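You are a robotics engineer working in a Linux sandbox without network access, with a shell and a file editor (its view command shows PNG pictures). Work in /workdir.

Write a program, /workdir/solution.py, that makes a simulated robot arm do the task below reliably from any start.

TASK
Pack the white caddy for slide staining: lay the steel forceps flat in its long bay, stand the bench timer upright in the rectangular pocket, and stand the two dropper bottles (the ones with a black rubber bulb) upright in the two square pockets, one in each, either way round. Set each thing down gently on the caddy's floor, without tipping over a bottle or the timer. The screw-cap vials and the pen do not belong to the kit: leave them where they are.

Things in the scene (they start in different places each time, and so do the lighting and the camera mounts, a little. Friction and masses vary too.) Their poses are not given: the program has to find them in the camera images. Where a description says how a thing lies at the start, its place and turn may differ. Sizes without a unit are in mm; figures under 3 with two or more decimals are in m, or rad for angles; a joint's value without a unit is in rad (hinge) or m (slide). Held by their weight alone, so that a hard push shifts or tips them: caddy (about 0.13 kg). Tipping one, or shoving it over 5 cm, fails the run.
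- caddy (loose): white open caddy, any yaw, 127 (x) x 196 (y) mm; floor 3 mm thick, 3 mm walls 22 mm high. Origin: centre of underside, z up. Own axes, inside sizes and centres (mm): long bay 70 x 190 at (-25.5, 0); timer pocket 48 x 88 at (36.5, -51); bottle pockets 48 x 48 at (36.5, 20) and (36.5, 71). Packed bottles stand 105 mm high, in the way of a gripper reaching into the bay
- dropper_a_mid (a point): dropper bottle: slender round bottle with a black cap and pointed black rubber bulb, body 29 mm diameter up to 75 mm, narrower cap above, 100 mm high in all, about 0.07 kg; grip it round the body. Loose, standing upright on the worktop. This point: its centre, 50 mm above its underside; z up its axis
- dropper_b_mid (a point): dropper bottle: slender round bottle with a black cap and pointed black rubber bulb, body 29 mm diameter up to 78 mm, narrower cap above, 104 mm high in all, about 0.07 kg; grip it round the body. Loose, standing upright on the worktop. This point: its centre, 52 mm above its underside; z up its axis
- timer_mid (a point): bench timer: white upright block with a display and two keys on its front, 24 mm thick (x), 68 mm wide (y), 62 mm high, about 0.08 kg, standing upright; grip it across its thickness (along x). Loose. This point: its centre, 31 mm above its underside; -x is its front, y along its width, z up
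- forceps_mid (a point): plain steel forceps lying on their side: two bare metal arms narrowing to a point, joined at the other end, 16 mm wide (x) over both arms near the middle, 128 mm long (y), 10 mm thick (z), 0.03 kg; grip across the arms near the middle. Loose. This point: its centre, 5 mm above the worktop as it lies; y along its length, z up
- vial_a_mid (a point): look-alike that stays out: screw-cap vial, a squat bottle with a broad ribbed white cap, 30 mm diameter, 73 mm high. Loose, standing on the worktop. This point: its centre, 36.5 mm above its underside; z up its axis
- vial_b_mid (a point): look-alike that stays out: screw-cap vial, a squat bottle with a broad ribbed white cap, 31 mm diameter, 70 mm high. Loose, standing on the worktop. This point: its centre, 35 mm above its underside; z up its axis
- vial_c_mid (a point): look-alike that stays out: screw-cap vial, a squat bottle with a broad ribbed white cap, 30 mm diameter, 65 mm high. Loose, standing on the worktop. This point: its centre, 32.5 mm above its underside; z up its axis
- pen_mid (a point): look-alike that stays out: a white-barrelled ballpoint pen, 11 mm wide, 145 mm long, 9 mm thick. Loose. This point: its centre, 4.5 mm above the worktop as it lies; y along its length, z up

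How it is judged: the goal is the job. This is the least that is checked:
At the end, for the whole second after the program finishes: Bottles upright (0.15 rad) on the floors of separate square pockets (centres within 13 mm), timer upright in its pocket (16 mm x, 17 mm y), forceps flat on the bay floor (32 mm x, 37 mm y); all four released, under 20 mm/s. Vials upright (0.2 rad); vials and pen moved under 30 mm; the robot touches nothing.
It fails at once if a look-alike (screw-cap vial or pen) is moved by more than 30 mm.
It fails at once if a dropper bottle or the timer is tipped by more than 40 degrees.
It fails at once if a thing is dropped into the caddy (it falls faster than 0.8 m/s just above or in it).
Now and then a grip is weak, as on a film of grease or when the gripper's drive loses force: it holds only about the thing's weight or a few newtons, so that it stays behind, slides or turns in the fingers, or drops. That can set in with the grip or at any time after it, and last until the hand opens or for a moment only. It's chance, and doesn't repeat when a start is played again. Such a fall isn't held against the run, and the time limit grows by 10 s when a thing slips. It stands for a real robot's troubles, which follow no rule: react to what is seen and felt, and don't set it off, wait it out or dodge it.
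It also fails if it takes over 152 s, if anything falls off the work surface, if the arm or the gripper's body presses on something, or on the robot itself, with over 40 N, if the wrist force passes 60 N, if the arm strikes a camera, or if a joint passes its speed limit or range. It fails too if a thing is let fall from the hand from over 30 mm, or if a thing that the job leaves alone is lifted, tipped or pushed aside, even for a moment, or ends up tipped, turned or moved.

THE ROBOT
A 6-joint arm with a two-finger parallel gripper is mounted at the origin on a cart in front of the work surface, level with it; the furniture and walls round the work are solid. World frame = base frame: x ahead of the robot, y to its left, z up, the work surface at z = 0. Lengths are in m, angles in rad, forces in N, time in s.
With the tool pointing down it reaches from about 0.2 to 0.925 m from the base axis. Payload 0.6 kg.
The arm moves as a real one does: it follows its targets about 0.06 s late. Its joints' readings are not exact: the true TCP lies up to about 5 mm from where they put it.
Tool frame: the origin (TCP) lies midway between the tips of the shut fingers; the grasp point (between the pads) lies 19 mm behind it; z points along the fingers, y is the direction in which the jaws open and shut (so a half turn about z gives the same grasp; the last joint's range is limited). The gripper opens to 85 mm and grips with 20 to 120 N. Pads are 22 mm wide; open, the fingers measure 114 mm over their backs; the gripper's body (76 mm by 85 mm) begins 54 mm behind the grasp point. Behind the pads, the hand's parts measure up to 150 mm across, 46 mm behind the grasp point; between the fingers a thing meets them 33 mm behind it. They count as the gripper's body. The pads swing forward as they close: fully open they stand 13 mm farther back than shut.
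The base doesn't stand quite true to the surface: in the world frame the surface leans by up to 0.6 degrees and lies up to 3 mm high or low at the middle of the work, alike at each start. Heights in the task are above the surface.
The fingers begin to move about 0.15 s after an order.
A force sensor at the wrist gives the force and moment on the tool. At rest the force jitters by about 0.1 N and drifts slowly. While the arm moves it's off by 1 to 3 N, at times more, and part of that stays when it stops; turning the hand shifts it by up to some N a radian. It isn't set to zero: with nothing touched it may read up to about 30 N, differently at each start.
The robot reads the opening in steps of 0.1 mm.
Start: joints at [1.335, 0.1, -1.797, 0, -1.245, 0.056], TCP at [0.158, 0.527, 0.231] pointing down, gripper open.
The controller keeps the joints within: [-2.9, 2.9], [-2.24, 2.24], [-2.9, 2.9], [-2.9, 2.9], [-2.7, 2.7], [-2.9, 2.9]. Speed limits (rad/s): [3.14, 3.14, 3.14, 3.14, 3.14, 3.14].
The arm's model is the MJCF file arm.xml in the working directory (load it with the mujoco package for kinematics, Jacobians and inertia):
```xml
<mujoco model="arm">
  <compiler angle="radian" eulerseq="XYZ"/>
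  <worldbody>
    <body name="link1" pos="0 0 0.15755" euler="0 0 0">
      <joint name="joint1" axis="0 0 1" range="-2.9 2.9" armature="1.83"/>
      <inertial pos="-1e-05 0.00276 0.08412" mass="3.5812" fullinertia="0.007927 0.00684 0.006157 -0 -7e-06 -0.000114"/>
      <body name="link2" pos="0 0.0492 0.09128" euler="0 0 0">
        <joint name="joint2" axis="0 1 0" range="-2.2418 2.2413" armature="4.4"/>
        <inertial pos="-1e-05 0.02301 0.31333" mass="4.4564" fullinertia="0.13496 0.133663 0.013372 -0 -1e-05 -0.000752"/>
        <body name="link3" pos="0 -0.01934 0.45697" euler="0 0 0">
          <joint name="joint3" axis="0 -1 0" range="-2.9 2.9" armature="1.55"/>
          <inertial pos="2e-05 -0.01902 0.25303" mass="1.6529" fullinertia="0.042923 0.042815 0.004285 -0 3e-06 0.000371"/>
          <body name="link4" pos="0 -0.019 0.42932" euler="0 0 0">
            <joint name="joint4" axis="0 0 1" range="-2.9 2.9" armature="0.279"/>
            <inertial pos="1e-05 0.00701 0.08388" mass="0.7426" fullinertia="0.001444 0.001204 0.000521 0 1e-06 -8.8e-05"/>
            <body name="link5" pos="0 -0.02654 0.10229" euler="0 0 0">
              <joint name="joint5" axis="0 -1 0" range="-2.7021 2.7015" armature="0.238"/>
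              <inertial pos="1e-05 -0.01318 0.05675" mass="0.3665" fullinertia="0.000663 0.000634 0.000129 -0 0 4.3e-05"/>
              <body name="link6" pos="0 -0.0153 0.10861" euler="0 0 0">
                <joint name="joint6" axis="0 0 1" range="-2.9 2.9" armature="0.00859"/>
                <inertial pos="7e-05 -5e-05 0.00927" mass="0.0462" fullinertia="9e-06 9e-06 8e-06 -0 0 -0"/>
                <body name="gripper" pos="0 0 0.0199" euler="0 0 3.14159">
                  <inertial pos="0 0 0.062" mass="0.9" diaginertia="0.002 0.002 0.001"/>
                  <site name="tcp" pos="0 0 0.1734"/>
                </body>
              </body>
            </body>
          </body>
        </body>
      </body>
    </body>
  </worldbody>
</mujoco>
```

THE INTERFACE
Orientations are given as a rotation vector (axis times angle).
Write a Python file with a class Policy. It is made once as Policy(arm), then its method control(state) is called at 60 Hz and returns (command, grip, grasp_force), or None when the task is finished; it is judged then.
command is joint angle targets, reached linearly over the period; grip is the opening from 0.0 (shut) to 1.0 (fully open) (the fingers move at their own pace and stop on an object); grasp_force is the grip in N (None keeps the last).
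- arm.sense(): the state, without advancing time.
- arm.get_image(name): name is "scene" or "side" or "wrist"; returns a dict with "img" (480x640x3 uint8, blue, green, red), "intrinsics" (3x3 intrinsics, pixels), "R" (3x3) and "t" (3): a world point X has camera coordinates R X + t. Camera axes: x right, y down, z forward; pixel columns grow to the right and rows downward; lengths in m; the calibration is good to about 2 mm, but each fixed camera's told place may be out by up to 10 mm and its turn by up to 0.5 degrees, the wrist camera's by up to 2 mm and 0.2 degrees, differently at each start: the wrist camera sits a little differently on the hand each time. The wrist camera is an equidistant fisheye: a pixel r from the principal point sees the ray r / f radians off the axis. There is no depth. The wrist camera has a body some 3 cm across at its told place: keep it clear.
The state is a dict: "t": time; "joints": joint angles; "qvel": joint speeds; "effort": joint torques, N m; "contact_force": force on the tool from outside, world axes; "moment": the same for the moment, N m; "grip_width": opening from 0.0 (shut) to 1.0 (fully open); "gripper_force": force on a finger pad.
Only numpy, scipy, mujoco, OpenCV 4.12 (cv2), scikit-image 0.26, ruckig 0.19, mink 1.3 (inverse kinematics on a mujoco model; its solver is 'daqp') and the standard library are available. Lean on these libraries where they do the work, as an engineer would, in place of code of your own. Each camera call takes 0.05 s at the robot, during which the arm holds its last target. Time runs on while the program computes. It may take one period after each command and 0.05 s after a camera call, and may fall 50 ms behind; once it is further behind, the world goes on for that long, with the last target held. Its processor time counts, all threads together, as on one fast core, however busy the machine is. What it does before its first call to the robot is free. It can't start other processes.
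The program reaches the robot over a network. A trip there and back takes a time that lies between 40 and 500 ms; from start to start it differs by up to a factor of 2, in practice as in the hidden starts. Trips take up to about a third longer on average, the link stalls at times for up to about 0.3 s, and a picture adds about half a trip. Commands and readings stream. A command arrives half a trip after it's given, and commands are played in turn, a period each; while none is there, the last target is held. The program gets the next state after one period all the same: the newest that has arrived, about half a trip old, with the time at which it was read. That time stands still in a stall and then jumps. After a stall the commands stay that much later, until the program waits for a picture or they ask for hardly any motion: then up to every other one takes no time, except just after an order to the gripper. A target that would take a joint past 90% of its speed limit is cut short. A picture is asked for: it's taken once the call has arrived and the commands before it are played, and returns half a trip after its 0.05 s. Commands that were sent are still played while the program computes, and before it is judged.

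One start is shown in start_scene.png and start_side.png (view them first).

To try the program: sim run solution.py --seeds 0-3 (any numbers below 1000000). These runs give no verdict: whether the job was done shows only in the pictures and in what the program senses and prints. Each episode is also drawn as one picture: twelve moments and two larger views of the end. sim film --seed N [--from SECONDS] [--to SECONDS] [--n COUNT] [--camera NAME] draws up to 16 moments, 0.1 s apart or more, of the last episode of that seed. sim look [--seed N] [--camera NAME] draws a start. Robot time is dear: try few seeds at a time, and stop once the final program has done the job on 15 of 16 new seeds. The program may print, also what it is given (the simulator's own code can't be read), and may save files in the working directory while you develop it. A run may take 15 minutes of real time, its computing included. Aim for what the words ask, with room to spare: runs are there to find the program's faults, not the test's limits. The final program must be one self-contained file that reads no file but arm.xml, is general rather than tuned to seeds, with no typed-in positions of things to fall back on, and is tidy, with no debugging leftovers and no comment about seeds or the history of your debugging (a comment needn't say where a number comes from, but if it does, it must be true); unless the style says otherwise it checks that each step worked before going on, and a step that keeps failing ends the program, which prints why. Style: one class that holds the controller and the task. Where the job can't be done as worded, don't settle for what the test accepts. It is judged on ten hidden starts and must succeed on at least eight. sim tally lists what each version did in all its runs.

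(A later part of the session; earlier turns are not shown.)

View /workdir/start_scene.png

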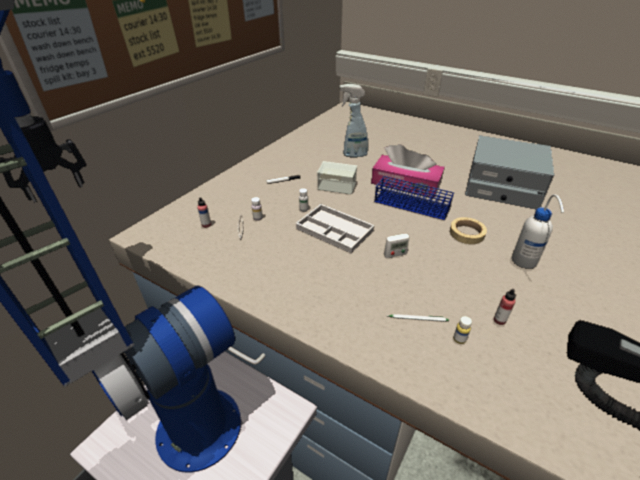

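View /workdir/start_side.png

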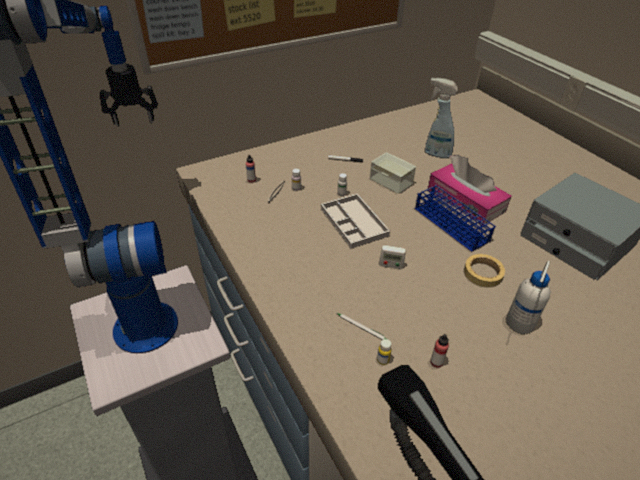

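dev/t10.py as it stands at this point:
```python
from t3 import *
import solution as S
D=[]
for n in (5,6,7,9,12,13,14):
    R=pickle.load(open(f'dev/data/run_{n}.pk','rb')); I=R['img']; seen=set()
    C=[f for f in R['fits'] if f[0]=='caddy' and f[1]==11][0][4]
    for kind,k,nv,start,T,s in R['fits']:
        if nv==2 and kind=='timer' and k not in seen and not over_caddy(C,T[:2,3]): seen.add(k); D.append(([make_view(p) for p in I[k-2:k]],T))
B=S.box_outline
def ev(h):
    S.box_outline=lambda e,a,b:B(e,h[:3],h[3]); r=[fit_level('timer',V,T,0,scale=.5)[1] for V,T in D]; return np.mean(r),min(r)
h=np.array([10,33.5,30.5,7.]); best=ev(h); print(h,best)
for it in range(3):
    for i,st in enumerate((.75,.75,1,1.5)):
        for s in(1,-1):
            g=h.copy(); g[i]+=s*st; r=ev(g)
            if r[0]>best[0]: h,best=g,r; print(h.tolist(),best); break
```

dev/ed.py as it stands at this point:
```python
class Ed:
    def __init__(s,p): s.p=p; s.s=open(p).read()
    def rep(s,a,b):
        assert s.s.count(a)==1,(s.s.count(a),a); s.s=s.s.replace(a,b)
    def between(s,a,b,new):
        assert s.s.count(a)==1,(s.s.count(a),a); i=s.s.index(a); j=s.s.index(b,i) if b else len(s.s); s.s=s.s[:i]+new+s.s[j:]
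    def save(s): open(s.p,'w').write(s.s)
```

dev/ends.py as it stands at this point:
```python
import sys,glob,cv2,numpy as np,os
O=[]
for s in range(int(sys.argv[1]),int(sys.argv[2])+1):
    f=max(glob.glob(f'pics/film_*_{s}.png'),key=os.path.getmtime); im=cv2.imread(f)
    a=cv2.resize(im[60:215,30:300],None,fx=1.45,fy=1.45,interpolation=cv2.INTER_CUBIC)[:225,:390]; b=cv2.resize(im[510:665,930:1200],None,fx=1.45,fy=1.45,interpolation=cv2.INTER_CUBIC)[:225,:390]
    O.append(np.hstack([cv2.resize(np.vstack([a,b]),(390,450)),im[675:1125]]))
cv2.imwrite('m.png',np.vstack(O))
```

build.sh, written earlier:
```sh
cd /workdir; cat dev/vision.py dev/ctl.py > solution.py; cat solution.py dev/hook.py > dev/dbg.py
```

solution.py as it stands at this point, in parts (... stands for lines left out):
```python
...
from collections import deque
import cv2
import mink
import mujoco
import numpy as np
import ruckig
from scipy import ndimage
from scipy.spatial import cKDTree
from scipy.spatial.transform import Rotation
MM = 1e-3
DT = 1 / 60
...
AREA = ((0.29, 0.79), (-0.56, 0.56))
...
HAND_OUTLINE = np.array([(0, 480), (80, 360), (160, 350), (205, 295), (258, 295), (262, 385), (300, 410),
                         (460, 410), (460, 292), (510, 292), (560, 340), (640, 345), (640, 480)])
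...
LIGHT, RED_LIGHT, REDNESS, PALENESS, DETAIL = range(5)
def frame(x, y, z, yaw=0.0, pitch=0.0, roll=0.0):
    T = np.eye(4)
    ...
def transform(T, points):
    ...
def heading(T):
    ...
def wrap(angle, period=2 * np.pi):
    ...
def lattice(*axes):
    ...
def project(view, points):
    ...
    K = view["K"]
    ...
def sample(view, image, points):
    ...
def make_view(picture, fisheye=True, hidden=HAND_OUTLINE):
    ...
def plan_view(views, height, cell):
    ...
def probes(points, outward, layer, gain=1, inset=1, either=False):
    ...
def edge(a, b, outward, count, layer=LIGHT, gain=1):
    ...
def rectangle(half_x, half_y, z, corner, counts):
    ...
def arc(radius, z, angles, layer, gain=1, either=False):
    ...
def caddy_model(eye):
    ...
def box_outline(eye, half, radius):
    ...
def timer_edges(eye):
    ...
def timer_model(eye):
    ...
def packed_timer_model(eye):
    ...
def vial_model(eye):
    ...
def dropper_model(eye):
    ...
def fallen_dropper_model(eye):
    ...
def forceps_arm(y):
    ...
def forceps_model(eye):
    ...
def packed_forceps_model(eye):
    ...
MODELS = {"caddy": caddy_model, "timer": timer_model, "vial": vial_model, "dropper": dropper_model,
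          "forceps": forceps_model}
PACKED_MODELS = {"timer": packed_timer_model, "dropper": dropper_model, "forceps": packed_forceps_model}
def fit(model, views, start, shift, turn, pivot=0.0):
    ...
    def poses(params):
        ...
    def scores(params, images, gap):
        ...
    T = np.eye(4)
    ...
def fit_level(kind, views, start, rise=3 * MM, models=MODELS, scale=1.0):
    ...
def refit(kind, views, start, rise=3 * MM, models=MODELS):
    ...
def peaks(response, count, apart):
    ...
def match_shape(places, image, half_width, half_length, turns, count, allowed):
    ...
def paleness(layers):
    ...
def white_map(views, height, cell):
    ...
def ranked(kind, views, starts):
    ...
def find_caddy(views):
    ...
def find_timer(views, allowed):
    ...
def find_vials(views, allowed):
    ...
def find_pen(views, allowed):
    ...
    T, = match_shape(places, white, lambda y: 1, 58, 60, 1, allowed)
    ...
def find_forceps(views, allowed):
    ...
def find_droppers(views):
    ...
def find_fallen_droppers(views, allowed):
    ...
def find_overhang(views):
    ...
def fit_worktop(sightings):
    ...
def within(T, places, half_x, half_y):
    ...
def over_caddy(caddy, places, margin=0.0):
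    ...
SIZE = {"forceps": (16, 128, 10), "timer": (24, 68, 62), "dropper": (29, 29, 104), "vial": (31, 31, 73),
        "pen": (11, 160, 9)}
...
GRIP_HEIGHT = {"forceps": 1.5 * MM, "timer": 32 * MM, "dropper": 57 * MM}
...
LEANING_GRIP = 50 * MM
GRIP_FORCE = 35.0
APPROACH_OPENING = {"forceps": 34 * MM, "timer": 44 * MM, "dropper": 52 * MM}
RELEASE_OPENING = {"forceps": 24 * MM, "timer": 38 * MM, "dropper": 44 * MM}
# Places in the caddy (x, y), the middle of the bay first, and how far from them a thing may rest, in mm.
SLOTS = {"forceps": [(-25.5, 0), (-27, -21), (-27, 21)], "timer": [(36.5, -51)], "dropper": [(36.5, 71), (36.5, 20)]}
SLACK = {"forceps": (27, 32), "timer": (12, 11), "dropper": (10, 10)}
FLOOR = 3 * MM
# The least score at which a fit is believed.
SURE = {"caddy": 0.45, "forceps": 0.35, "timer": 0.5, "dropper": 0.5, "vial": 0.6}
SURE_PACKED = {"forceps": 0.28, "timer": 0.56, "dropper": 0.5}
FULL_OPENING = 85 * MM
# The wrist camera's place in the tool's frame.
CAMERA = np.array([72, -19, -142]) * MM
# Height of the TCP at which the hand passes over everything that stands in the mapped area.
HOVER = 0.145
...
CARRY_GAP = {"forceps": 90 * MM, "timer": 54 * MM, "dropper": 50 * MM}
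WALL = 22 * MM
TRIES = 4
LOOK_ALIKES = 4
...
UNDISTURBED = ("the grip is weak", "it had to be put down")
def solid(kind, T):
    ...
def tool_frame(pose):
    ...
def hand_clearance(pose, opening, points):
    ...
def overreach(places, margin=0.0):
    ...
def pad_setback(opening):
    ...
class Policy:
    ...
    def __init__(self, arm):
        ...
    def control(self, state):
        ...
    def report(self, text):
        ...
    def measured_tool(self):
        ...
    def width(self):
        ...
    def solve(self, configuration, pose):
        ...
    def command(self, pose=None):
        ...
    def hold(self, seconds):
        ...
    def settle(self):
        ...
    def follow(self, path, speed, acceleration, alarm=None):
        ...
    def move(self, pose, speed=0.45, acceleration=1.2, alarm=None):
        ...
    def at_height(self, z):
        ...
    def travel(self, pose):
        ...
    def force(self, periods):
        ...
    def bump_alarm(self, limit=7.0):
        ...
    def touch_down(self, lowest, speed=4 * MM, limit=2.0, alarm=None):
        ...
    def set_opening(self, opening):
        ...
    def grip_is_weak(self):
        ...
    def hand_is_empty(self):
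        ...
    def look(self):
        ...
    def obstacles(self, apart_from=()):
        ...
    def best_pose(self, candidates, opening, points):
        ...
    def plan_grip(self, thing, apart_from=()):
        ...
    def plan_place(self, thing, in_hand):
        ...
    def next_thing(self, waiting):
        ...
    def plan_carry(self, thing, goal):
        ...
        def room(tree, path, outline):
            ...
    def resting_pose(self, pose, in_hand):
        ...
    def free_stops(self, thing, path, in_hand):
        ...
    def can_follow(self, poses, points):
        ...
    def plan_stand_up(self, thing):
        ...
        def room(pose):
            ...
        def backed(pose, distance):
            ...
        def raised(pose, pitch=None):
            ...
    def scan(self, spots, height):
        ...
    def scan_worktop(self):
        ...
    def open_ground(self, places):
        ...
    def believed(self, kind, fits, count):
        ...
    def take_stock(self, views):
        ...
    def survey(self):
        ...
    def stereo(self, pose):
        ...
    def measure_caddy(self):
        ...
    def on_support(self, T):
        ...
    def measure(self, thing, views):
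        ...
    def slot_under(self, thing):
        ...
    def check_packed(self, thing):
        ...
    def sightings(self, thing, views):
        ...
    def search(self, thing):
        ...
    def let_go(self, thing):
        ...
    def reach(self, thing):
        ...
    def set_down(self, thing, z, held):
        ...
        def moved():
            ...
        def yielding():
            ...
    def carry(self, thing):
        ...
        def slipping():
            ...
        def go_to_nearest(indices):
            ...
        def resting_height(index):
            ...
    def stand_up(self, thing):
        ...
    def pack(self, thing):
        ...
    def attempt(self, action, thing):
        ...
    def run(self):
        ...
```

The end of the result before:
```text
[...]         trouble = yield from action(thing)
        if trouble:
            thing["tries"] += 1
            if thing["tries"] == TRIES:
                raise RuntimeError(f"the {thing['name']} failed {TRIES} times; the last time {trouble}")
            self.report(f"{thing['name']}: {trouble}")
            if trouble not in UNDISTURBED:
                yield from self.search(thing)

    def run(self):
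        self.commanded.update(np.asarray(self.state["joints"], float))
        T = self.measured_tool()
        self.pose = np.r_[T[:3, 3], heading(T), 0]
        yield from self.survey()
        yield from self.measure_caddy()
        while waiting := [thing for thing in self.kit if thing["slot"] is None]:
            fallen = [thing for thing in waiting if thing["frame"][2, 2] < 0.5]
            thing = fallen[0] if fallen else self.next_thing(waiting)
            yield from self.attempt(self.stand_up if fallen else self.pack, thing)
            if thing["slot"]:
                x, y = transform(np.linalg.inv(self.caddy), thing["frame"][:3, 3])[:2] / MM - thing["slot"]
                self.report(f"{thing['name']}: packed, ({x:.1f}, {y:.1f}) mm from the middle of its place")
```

```bash
cd /workdir && cat dev/dbg.py > dev/dbg2.py && cat >> dev/dbg2.py <<'E'
    def run(self):
        self.commanded.update(np.asarray(self.state["joints"], float))
        T = self.measured_tool()
        self.pose = np.r_[T[:3, 3], heading(T), 0]
        yield from self.survey()
E
sim run dev/dbg2.py --seeds 131-132; cat dev/t3.py dev/imgs.py
```

```text
seed 131: ran (25.62 s, 6.74 s of it while the program computed)
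  peaks (forces smoothed over 0.04 s; joint_speed as a share of its limit): {'wrist_N': 4.0, 'joint_speed': 0.3}
  printed:
       9.3 s  cannot find the forceps; looking again
      20.2 s  survey caddy[556.3  -9.2   1.8] vial[ 607.3 -241.3    3.2] vial[470.5 421.3  -6.9] vial[ 468.6 -392.5    3.6] pen[ 412. -244.    0.] forceps[400.2 317.7  -2. ] timer[ 496.1 -306.5   -4.2] dropper[585.7 310.6  -1.8] dropper[518.5 238.   -4. ]
       scores [('cadd', 0.56), ('cadd', 0.7), ('cadd', 0.72), ('cadd', 0.55), ('cadd', 0.56), ('cadd', 0.72), ('time', 0.81), ('time', 0.38), ('time', 0.37), ('time', 0.07), ('vial', 0.89), ('vial', 0.92), ('vial', 0.88), ('vial', 0.36), ('vial', 0.17), ('forc', 0.34), ('forc', 0.07), ('forc', 0.12), ('forc', 0.06), ('cadd', 0.64), ('cadd', 0.76), ('cadd', 0.73), ('cadd', 0.64), ('cadd', 0.64), ('cadd', 0.76), ('time', 0.82), ('time', 0.37), ('time', 0.35), ('time', 0.04), ('vial', 0.9), ('vial', 0.92), ('vial', 0.89), ('vial', 0.35), ('vial', 0.15), ('forc', 0.47), ('forc', 0.07), ('forc', 0.05), ('forc', 0.09), ('drop', 0.91), ('drop', 0.9), ('drop', 0.2), ('drop', 0.14)]
    saved 16
seed 132: ran (26.26 s, 7.47 s of it while the program computed)
  peaks (forces smoothed over 0.04 s; joint_speed as a share of its limit): {'wrist_N': 3.74, 'joint_speed': 0.32}
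  printed:
       9.3 s  cannot find the forceps; looking again
      20.3 s  survey caddy[559.4 -60.4   0.8] vial[544.7 326.5  -7. ] vial[482.  415.    0.8] vial[636.3 229.2  -0.9] pen[ 368. -276.    0.] forceps[368.4 323.   -3.3] timer[ 466.2 -272.5   -2.9] dropper[ 508.3 -382.5    4.3] dropper[ 629.2 -291.9    0.7]
       scores [('cadd', 0.76), ('cadd', 0.59), ('cadd', 0.76), ('cadd', 0.57), ('cadd', 0.58), ('cadd', 0.76), ('time', 0.79), ('time', 0.35), ('time', 0.08), ('time', 0.13), ('vial', 0.79), ('vial', 0.89), ('vial', 0.85), ('vial', 0.31), ('vial', 0.17), ('forc', 0.34), ('forc', 0.14), ('forc', 0.1), ('forc', 0.1), ('cadd', 0.88), ('cadd', 0.72), ('cadd', 0.88), ('cadd', 0.71), ('cadd', 0.71), ('cadd', 0.88), ('time', 0.82), ('time', 0.36), ('time', 0.23), ('time', 0.41), ('vial', 0.84), ('vial', 0.93), ('vial', 0.89), ('vial', 0.27), ('vial', 0.13), ('forc', 0.46), ('forc', 0.18), ('forc', 0.04), ('forc', 0.09), ('drop', 0.92), ('drop', 0.91), ('drop', 0.12), ('drop', 0.16)]
    saved 17
seed 131 drawn, picture: /workdir/pics/film_49_131.png
seed 132 drawn, picture: /workdir/pics/film_49_132.png
2 run
import sys,pickle; sys.path.insert(0,'/workdir')
from solution import *
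np.set_printoptions(precision=1,suppress=True)
def crop(p,v,kind,T,size=(380,380),model=None):
    im=cv2.resize(p['img'],None,fx=2,fy=2,interpolation=cv2.INTER_CUBIC)
    P=(model or MODELS[kind])(transform(np.linalg.inv(T),v['eye'])); u,w=project(v,transform(T,P[:,:3]))
    for a,b in zip(u,w): cv2.circle(im,(int((a+.5)*2),int((b+.5)*2)),1,(0,255,0),-1)
    return cv2.getRectSubPix(im,size,(float(u.min()+u.max()),float(w.min()+w.max())))
def tile(O,c,f='m.png'):
    O=list(O)
    while len(O)%c: O.append(O[0]*0)
    cv2.imwrite(f,np.vstack([np.hstack(O[i:i+c]) for i in range(0,len(O),c)]))
if __name__=='__main__':
  O=[]
  for n in (1,2,3,4):
    R=pickle.load(open(f'dev/data/run_{n}.pk','rb'))
    for kind,k,nv,start,T,s in R['fits']:
        if kind!='timer': continue
        P=R['img'][k-nv:k]; V=[make_view(p) for p in P]
        T2,s2=fit_level(kind,V,start); print(n,nv,T[:3,3]/MM,round(s,2),T2[:3,3]/MM,round(s2,2),round(np.degrees(heading(T2)-heading(T)),1))
        if nv<3: O+=[crop(p,v,kind,T2) for p,v in zip(P,V)]
        if nv==2:
            inh=np.linalg.inv(tool_frame(R['img'][k]['pose']))@T2
            for j in (0,1,2):
                p=R['img'][k+j]; v=make_view(p,hidden=np.array([(0,480),(0,412),(640,412),(640,480)])); S=tool_frame(p['pose'])@inh
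                for dz,a in ((0,0),(.012,0),(0,.15)):
                    T3,s3=fit(timer_model,[v],S@frame(0,0,dz,roll=a),(1*MM,3*MM,8*MM),(.1,0,0),.045); D=np.linalg.inv(S)@T3
                    print('    hand',D[:3,3]/MM,np.degrees(Rotation.from_matrix(D[:3,:3]).as_rotvec()[0]).round(1),round(s3,2),end='')
                    if j and dz==a==0: O.append(crop(p,v,kind,T3))
                print()
  tile(O,5)
import pickle,sys,cv2,numpy as np
R=pickle.load(open(f'dev/data/run_{sys.argv[1]}.pk','rb'))['img']
idx=eval(sys.argv[2]) if len(sys.argv)>2 else range(9,len(R))
idx=[i for i in idx if i<len(R)]
O=[]
for i in idx:
    im=R[i]['img'].copy(); cv2.putText(im,f"{i} t={R[i]['time']:.1f} w={R[i]['width']*1e3:.1f}",(5,25),0,.8,(0,255,0),2); O.append(im)
c=3 if len(O)<=12 else 5
while len(O)%c: O.append(O[0]*0)
M=np.vstack([np.hstack(O[i:i+c]) for i in range(0,len(O),c)])
cv2.imwrite('m.png',cv2.resize(M,None,fx=3/c,fy=3/c,interpolation=cv2.INTER_AREA))
```

```bash
cd /workdir && cat > dev/t10.py <<'E'
from t3 import *
import solution as S
O=[]
for n in range(0,18):
    R=pickle.load(open(f'dev/data/run_{n}.pk','rb')); I=R['img'][2:9]; V=[make_view(i) for i in I]
    p=Policy(None)
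    try: p.take_stock(V)
    except RuntimeError as e: print(e)
    F=find_forceps(V,p.open_ground)
    print(n,[(round(s,2),(T[:3,3]/MM).round().tolist()) for T,s in F])
    if n>=16:
        T=F[0][0]; o=np.argsort([np.linalg.norm(v['eye']-T[:3,3]) for v in V])[:4]
        O+=[crop(I[i],V[i],'forceps',T) for i in o]
tile(O,4)
E
python dev/t10.py
```

View /workdir/m.png

```text
0 [(0.52, [501.0, -292.0, 2.0]), (0.41, [499.0, -294.0, 3.0]), (0.11, [445.0, 508.0, 2.0]), (0.08, [434.0, -433.0, 9.0])]
1 [(0.52, [501.0, -292.0, 2.0]), (0.41, [499.0, -294.0, 3.0]), (0.11, [445.0, 508.0, 2.0]), (0.08, [434.0, -433.0, 9.0])]
2 [(0.58, [425.0, -149.0, 5.0]), (0.58, [425.0, -149.0, 5.0]), (0.13, [407.0, -130.0, -10.0]), (0.02, [482.0, 423.0, 0.0])]
3 [(0.59, [400.0, 149.0, -3.0]), (0.46, [396.0, 142.0, -1.0]), (0.08, [374.0, -361.0, -3.0]), (0.06, [664.0, 300.0, -12.0])]
4 [(0.66, [431.0, -272.0, 6.0]), (0.65, [430.0, -271.0, 6.0]), (0.64, [430.0, -272.0, 5.0]), (0.07, [358.0, -378.0, 4.0])]
5 [(0.59, [400.0, 149.0, -3.0]), (0.46, [396.0, 142.0, -1.0]), (0.08, [374.0, -361.0, -3.0]), (0.06, [664.0, 300.0, -12.0])]
6 [(0.5, [506.0, 240.0, 2.0]), (0.18, [716.0, -441.0, -5.0]), (0.06, [549.0, -354.0, -8.0]), (0.04, [355.0, 267.0, -10.0])]
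7 [(0.65, [394.0, -241.0, 3.0]), (0.23, [391.0, -207.0, -1.0]), (0.12, [765.0, -431.0, -3.0]), (0.02, [573.0, -380.0, -5.0])]
8 [(0.66, [431.0, -272.0, 6.0]), (0.65, [430.0, -271.0, 6.0]), (0.64, [430.0, -272.0, 5.0]), (0.07, [358.0, -378.0, 4.0])]
9 [(0.61, [435.0, 315.0, -5.0]), (0.32, [454.0, 312.0, -5.0]), (0.19, [771.0, -449.0, 1.0]), (0.12, [536.0, -284.0, 11.0])]
10 [(0.61, [435.0, 315.0, -5.0]), (0.32, [454.0, 312.0, -5.0]), (0.19, [771.0, -449.0, 1.0]), (0.12, [536.0, -284.0, 11.0])]
11 [(0.5, [403.0, -159.0, -1.0]), (0.18, [385.0, -174.0, -3.0]), (0.17, [786.0, -429.0, 5.0]), (0.08, [537.0, -91.0, 11.0])]
12 [(0.47, [332.0, 301.0, 4.0]), (0.1, [350.0, 276.0, 6.0]), (0.1, [500.0, -321.0, 17.0]), (0.09, [764.0, -448.0, -1.0])]
13 [(0.61, [506.0, -302.0, 4.0]), (0.56, [508.0, -302.0, 2.0]), (0.13, [770.0, -475.0, 8.0]), (0.12, [308.0, 309.0, 1.0])]
14 [(0.5, [403.0, -159.0, -1.0]), (0.2, [389.0, -188.0, -3.0]), (0.11, [791.0, -447.0, -12.0]), (0.05, [537.0, -104.0, -1.0])]
15 [(0.58, [417.0, -225.0, 2.0]), (0.25, [453.0, -223.0, 2.0]), (0.12, [770.0, -437.0, -12.0]), (0.06, [418.0, -375.0, -6.0])]
cannot find the forceps
16 [(0.34, [401.0, 321.0, -1.0]), (0.12, [774.0, -445.0, 1.0]), (0.07, [726.0, -419.0, -10.0]), (0.06, [453.0, -407.0, -5.0])]
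cannot find the forceps
17 [(0.34, [367.0, 325.0, -7.0]), (0.14, [375.0, 295.0, -10.0]), (0.1, [470.0, -270.0, -1.0]), (0.1, [773.0, -445.0, -1.0])]
```

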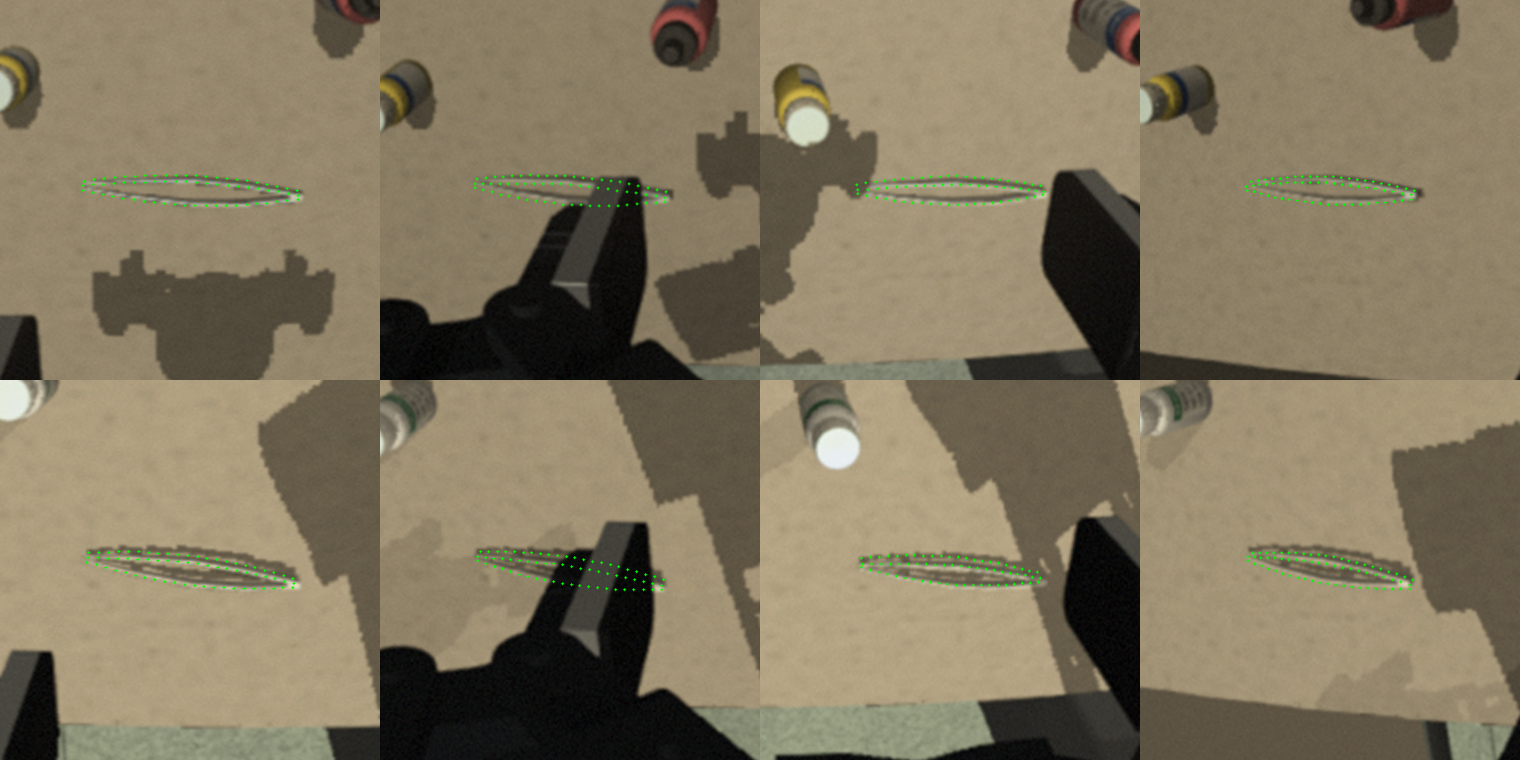

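```bash
cd /workdir/dev && python - <<'E'
from ed import Ed
e=Ed('ctl.py'); e.rep('"forceps": 0.35, "timer": 0.5','"forceps": 0.3, "timer": 0.5'); e.save()
E
cd /workdir && sh dev/build.sh && md5sum solution.py && grep -n '^SURE' solution.py && sim run solution.py --seeds 140-143 && python dev/ends.py 140 143
```

View /workdir/m.png

```text
0dc4d81d753d6a6071afc025d7421fa4  solution.py
447:SURE = {"caddy": 0.45, "forceps": 0.3, "timer": 0.5, "dropper": 0.5, "vial": 0.6}
448:SURE_PACKED = {"forceps": 0.28, "timer": 0.56, "dropper": 0.5}
seed 140: ran (95.07 s, 4.2 s of it while the program computed)
  peaks (forces smoothed over 0.04 s; joint_speed as a share of its limit): {'wrist_N': 8.03, 'joint_speed': 0.44}
  printed:
      35.0 s  forceps: packed, (0.4, -0.9) mm from the middle of its place
      55.7 s  timer: packed, (-2.0, -0.2) mm from the middle of its place
      73.7 s  dropper 1: packed, (-0.3, 0.0) mm from the middle of its place
      93.5 s  dropper 2: packed, (0.1, 1.0) mm from the middle of its place
seed 141: ran (98.26 s, 4.3 s of it while the program computed)
  peaks (forces smoothed over 0.04 s; joint_speed as a share of its limit): {'wrist_N': 9.37, 'joint_speed': 0.46}
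  printed:
      37.1 s  forceps: packed, (1.5, 2.0) mm from the middle of its place
      56.9 s  timer: packed, (1.9, -0.6) mm from the middle of its place
      76.4 s  dropper 1: packed, (0.1, 0.2) mm from the middle of its place
      96.7 s  dropper 2: packed, (0.0, -0.9) mm from the middle of its place
seed 142: ran (119.54 s, 4.35 s of it while the program computed)
  peaks (forces smoothed over 0.04 s; joint_speed as a share of its limit): {'wrist_N': 8.86, 'joint_speed': 0.42}
  printed:
      25.1 s  the grip on the forceps gives way
      29.3 s  forceps: it had to be put down
      48.6 s  forceps: packed, (-1.2, -0.6) mm from the middle of its place
      69.8 s  timer: packed, (-1.8, 0.8) mm from the middle of its place
      76.2 s  the grip on the dropper 1 gives way
      78.8 s  dropper 1: it had to be put down
      95.9 s  dropper 1: packed, (-0.8, -0.8) mm from the middle of its place
     117.9 s  dropper 2: packed, (-0.6, -0.7) mm from the middle of its place
seed 143: ran (124.62 s, 8.34 s of it while the program computed)
  peaks (forces smoothed over 0.04 s; joint_speed as a share of its limit): {'wrist_N': 11.69, 'joint_speed': 0.31}
  printed:
      35.1 s  the grip on the forceps gives way
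      38.1 s  forceps: it had to be put down
      57.5 s  forceps: packed, (-0.8, -2.3) mm from the middle of its place
      76.9 s  timer: packed, (1.9, -0.3) mm from the middle of its place
      82.7 s  the grip on the dropper 1 gives way
      86.5 s  dropper 1: it had to be put down
     103.1 s  dropper 1: packed, (0.1, 0.0) mm from the middle of its place
     123.1 s  dropper 2: packed, (-0.1, -1.0) mm from the middle of its place
seed 140 drawn, picture: /workdir/pics/film_53_140.png
seed 141 drawn, picture: /workdir/pics/film_53_141.png
seed 142 drawn, picture: /workdir/pics/film_53_142.png
seed 143 drawn, picture: /workdir/pics/film_53_143.png
4 run
```

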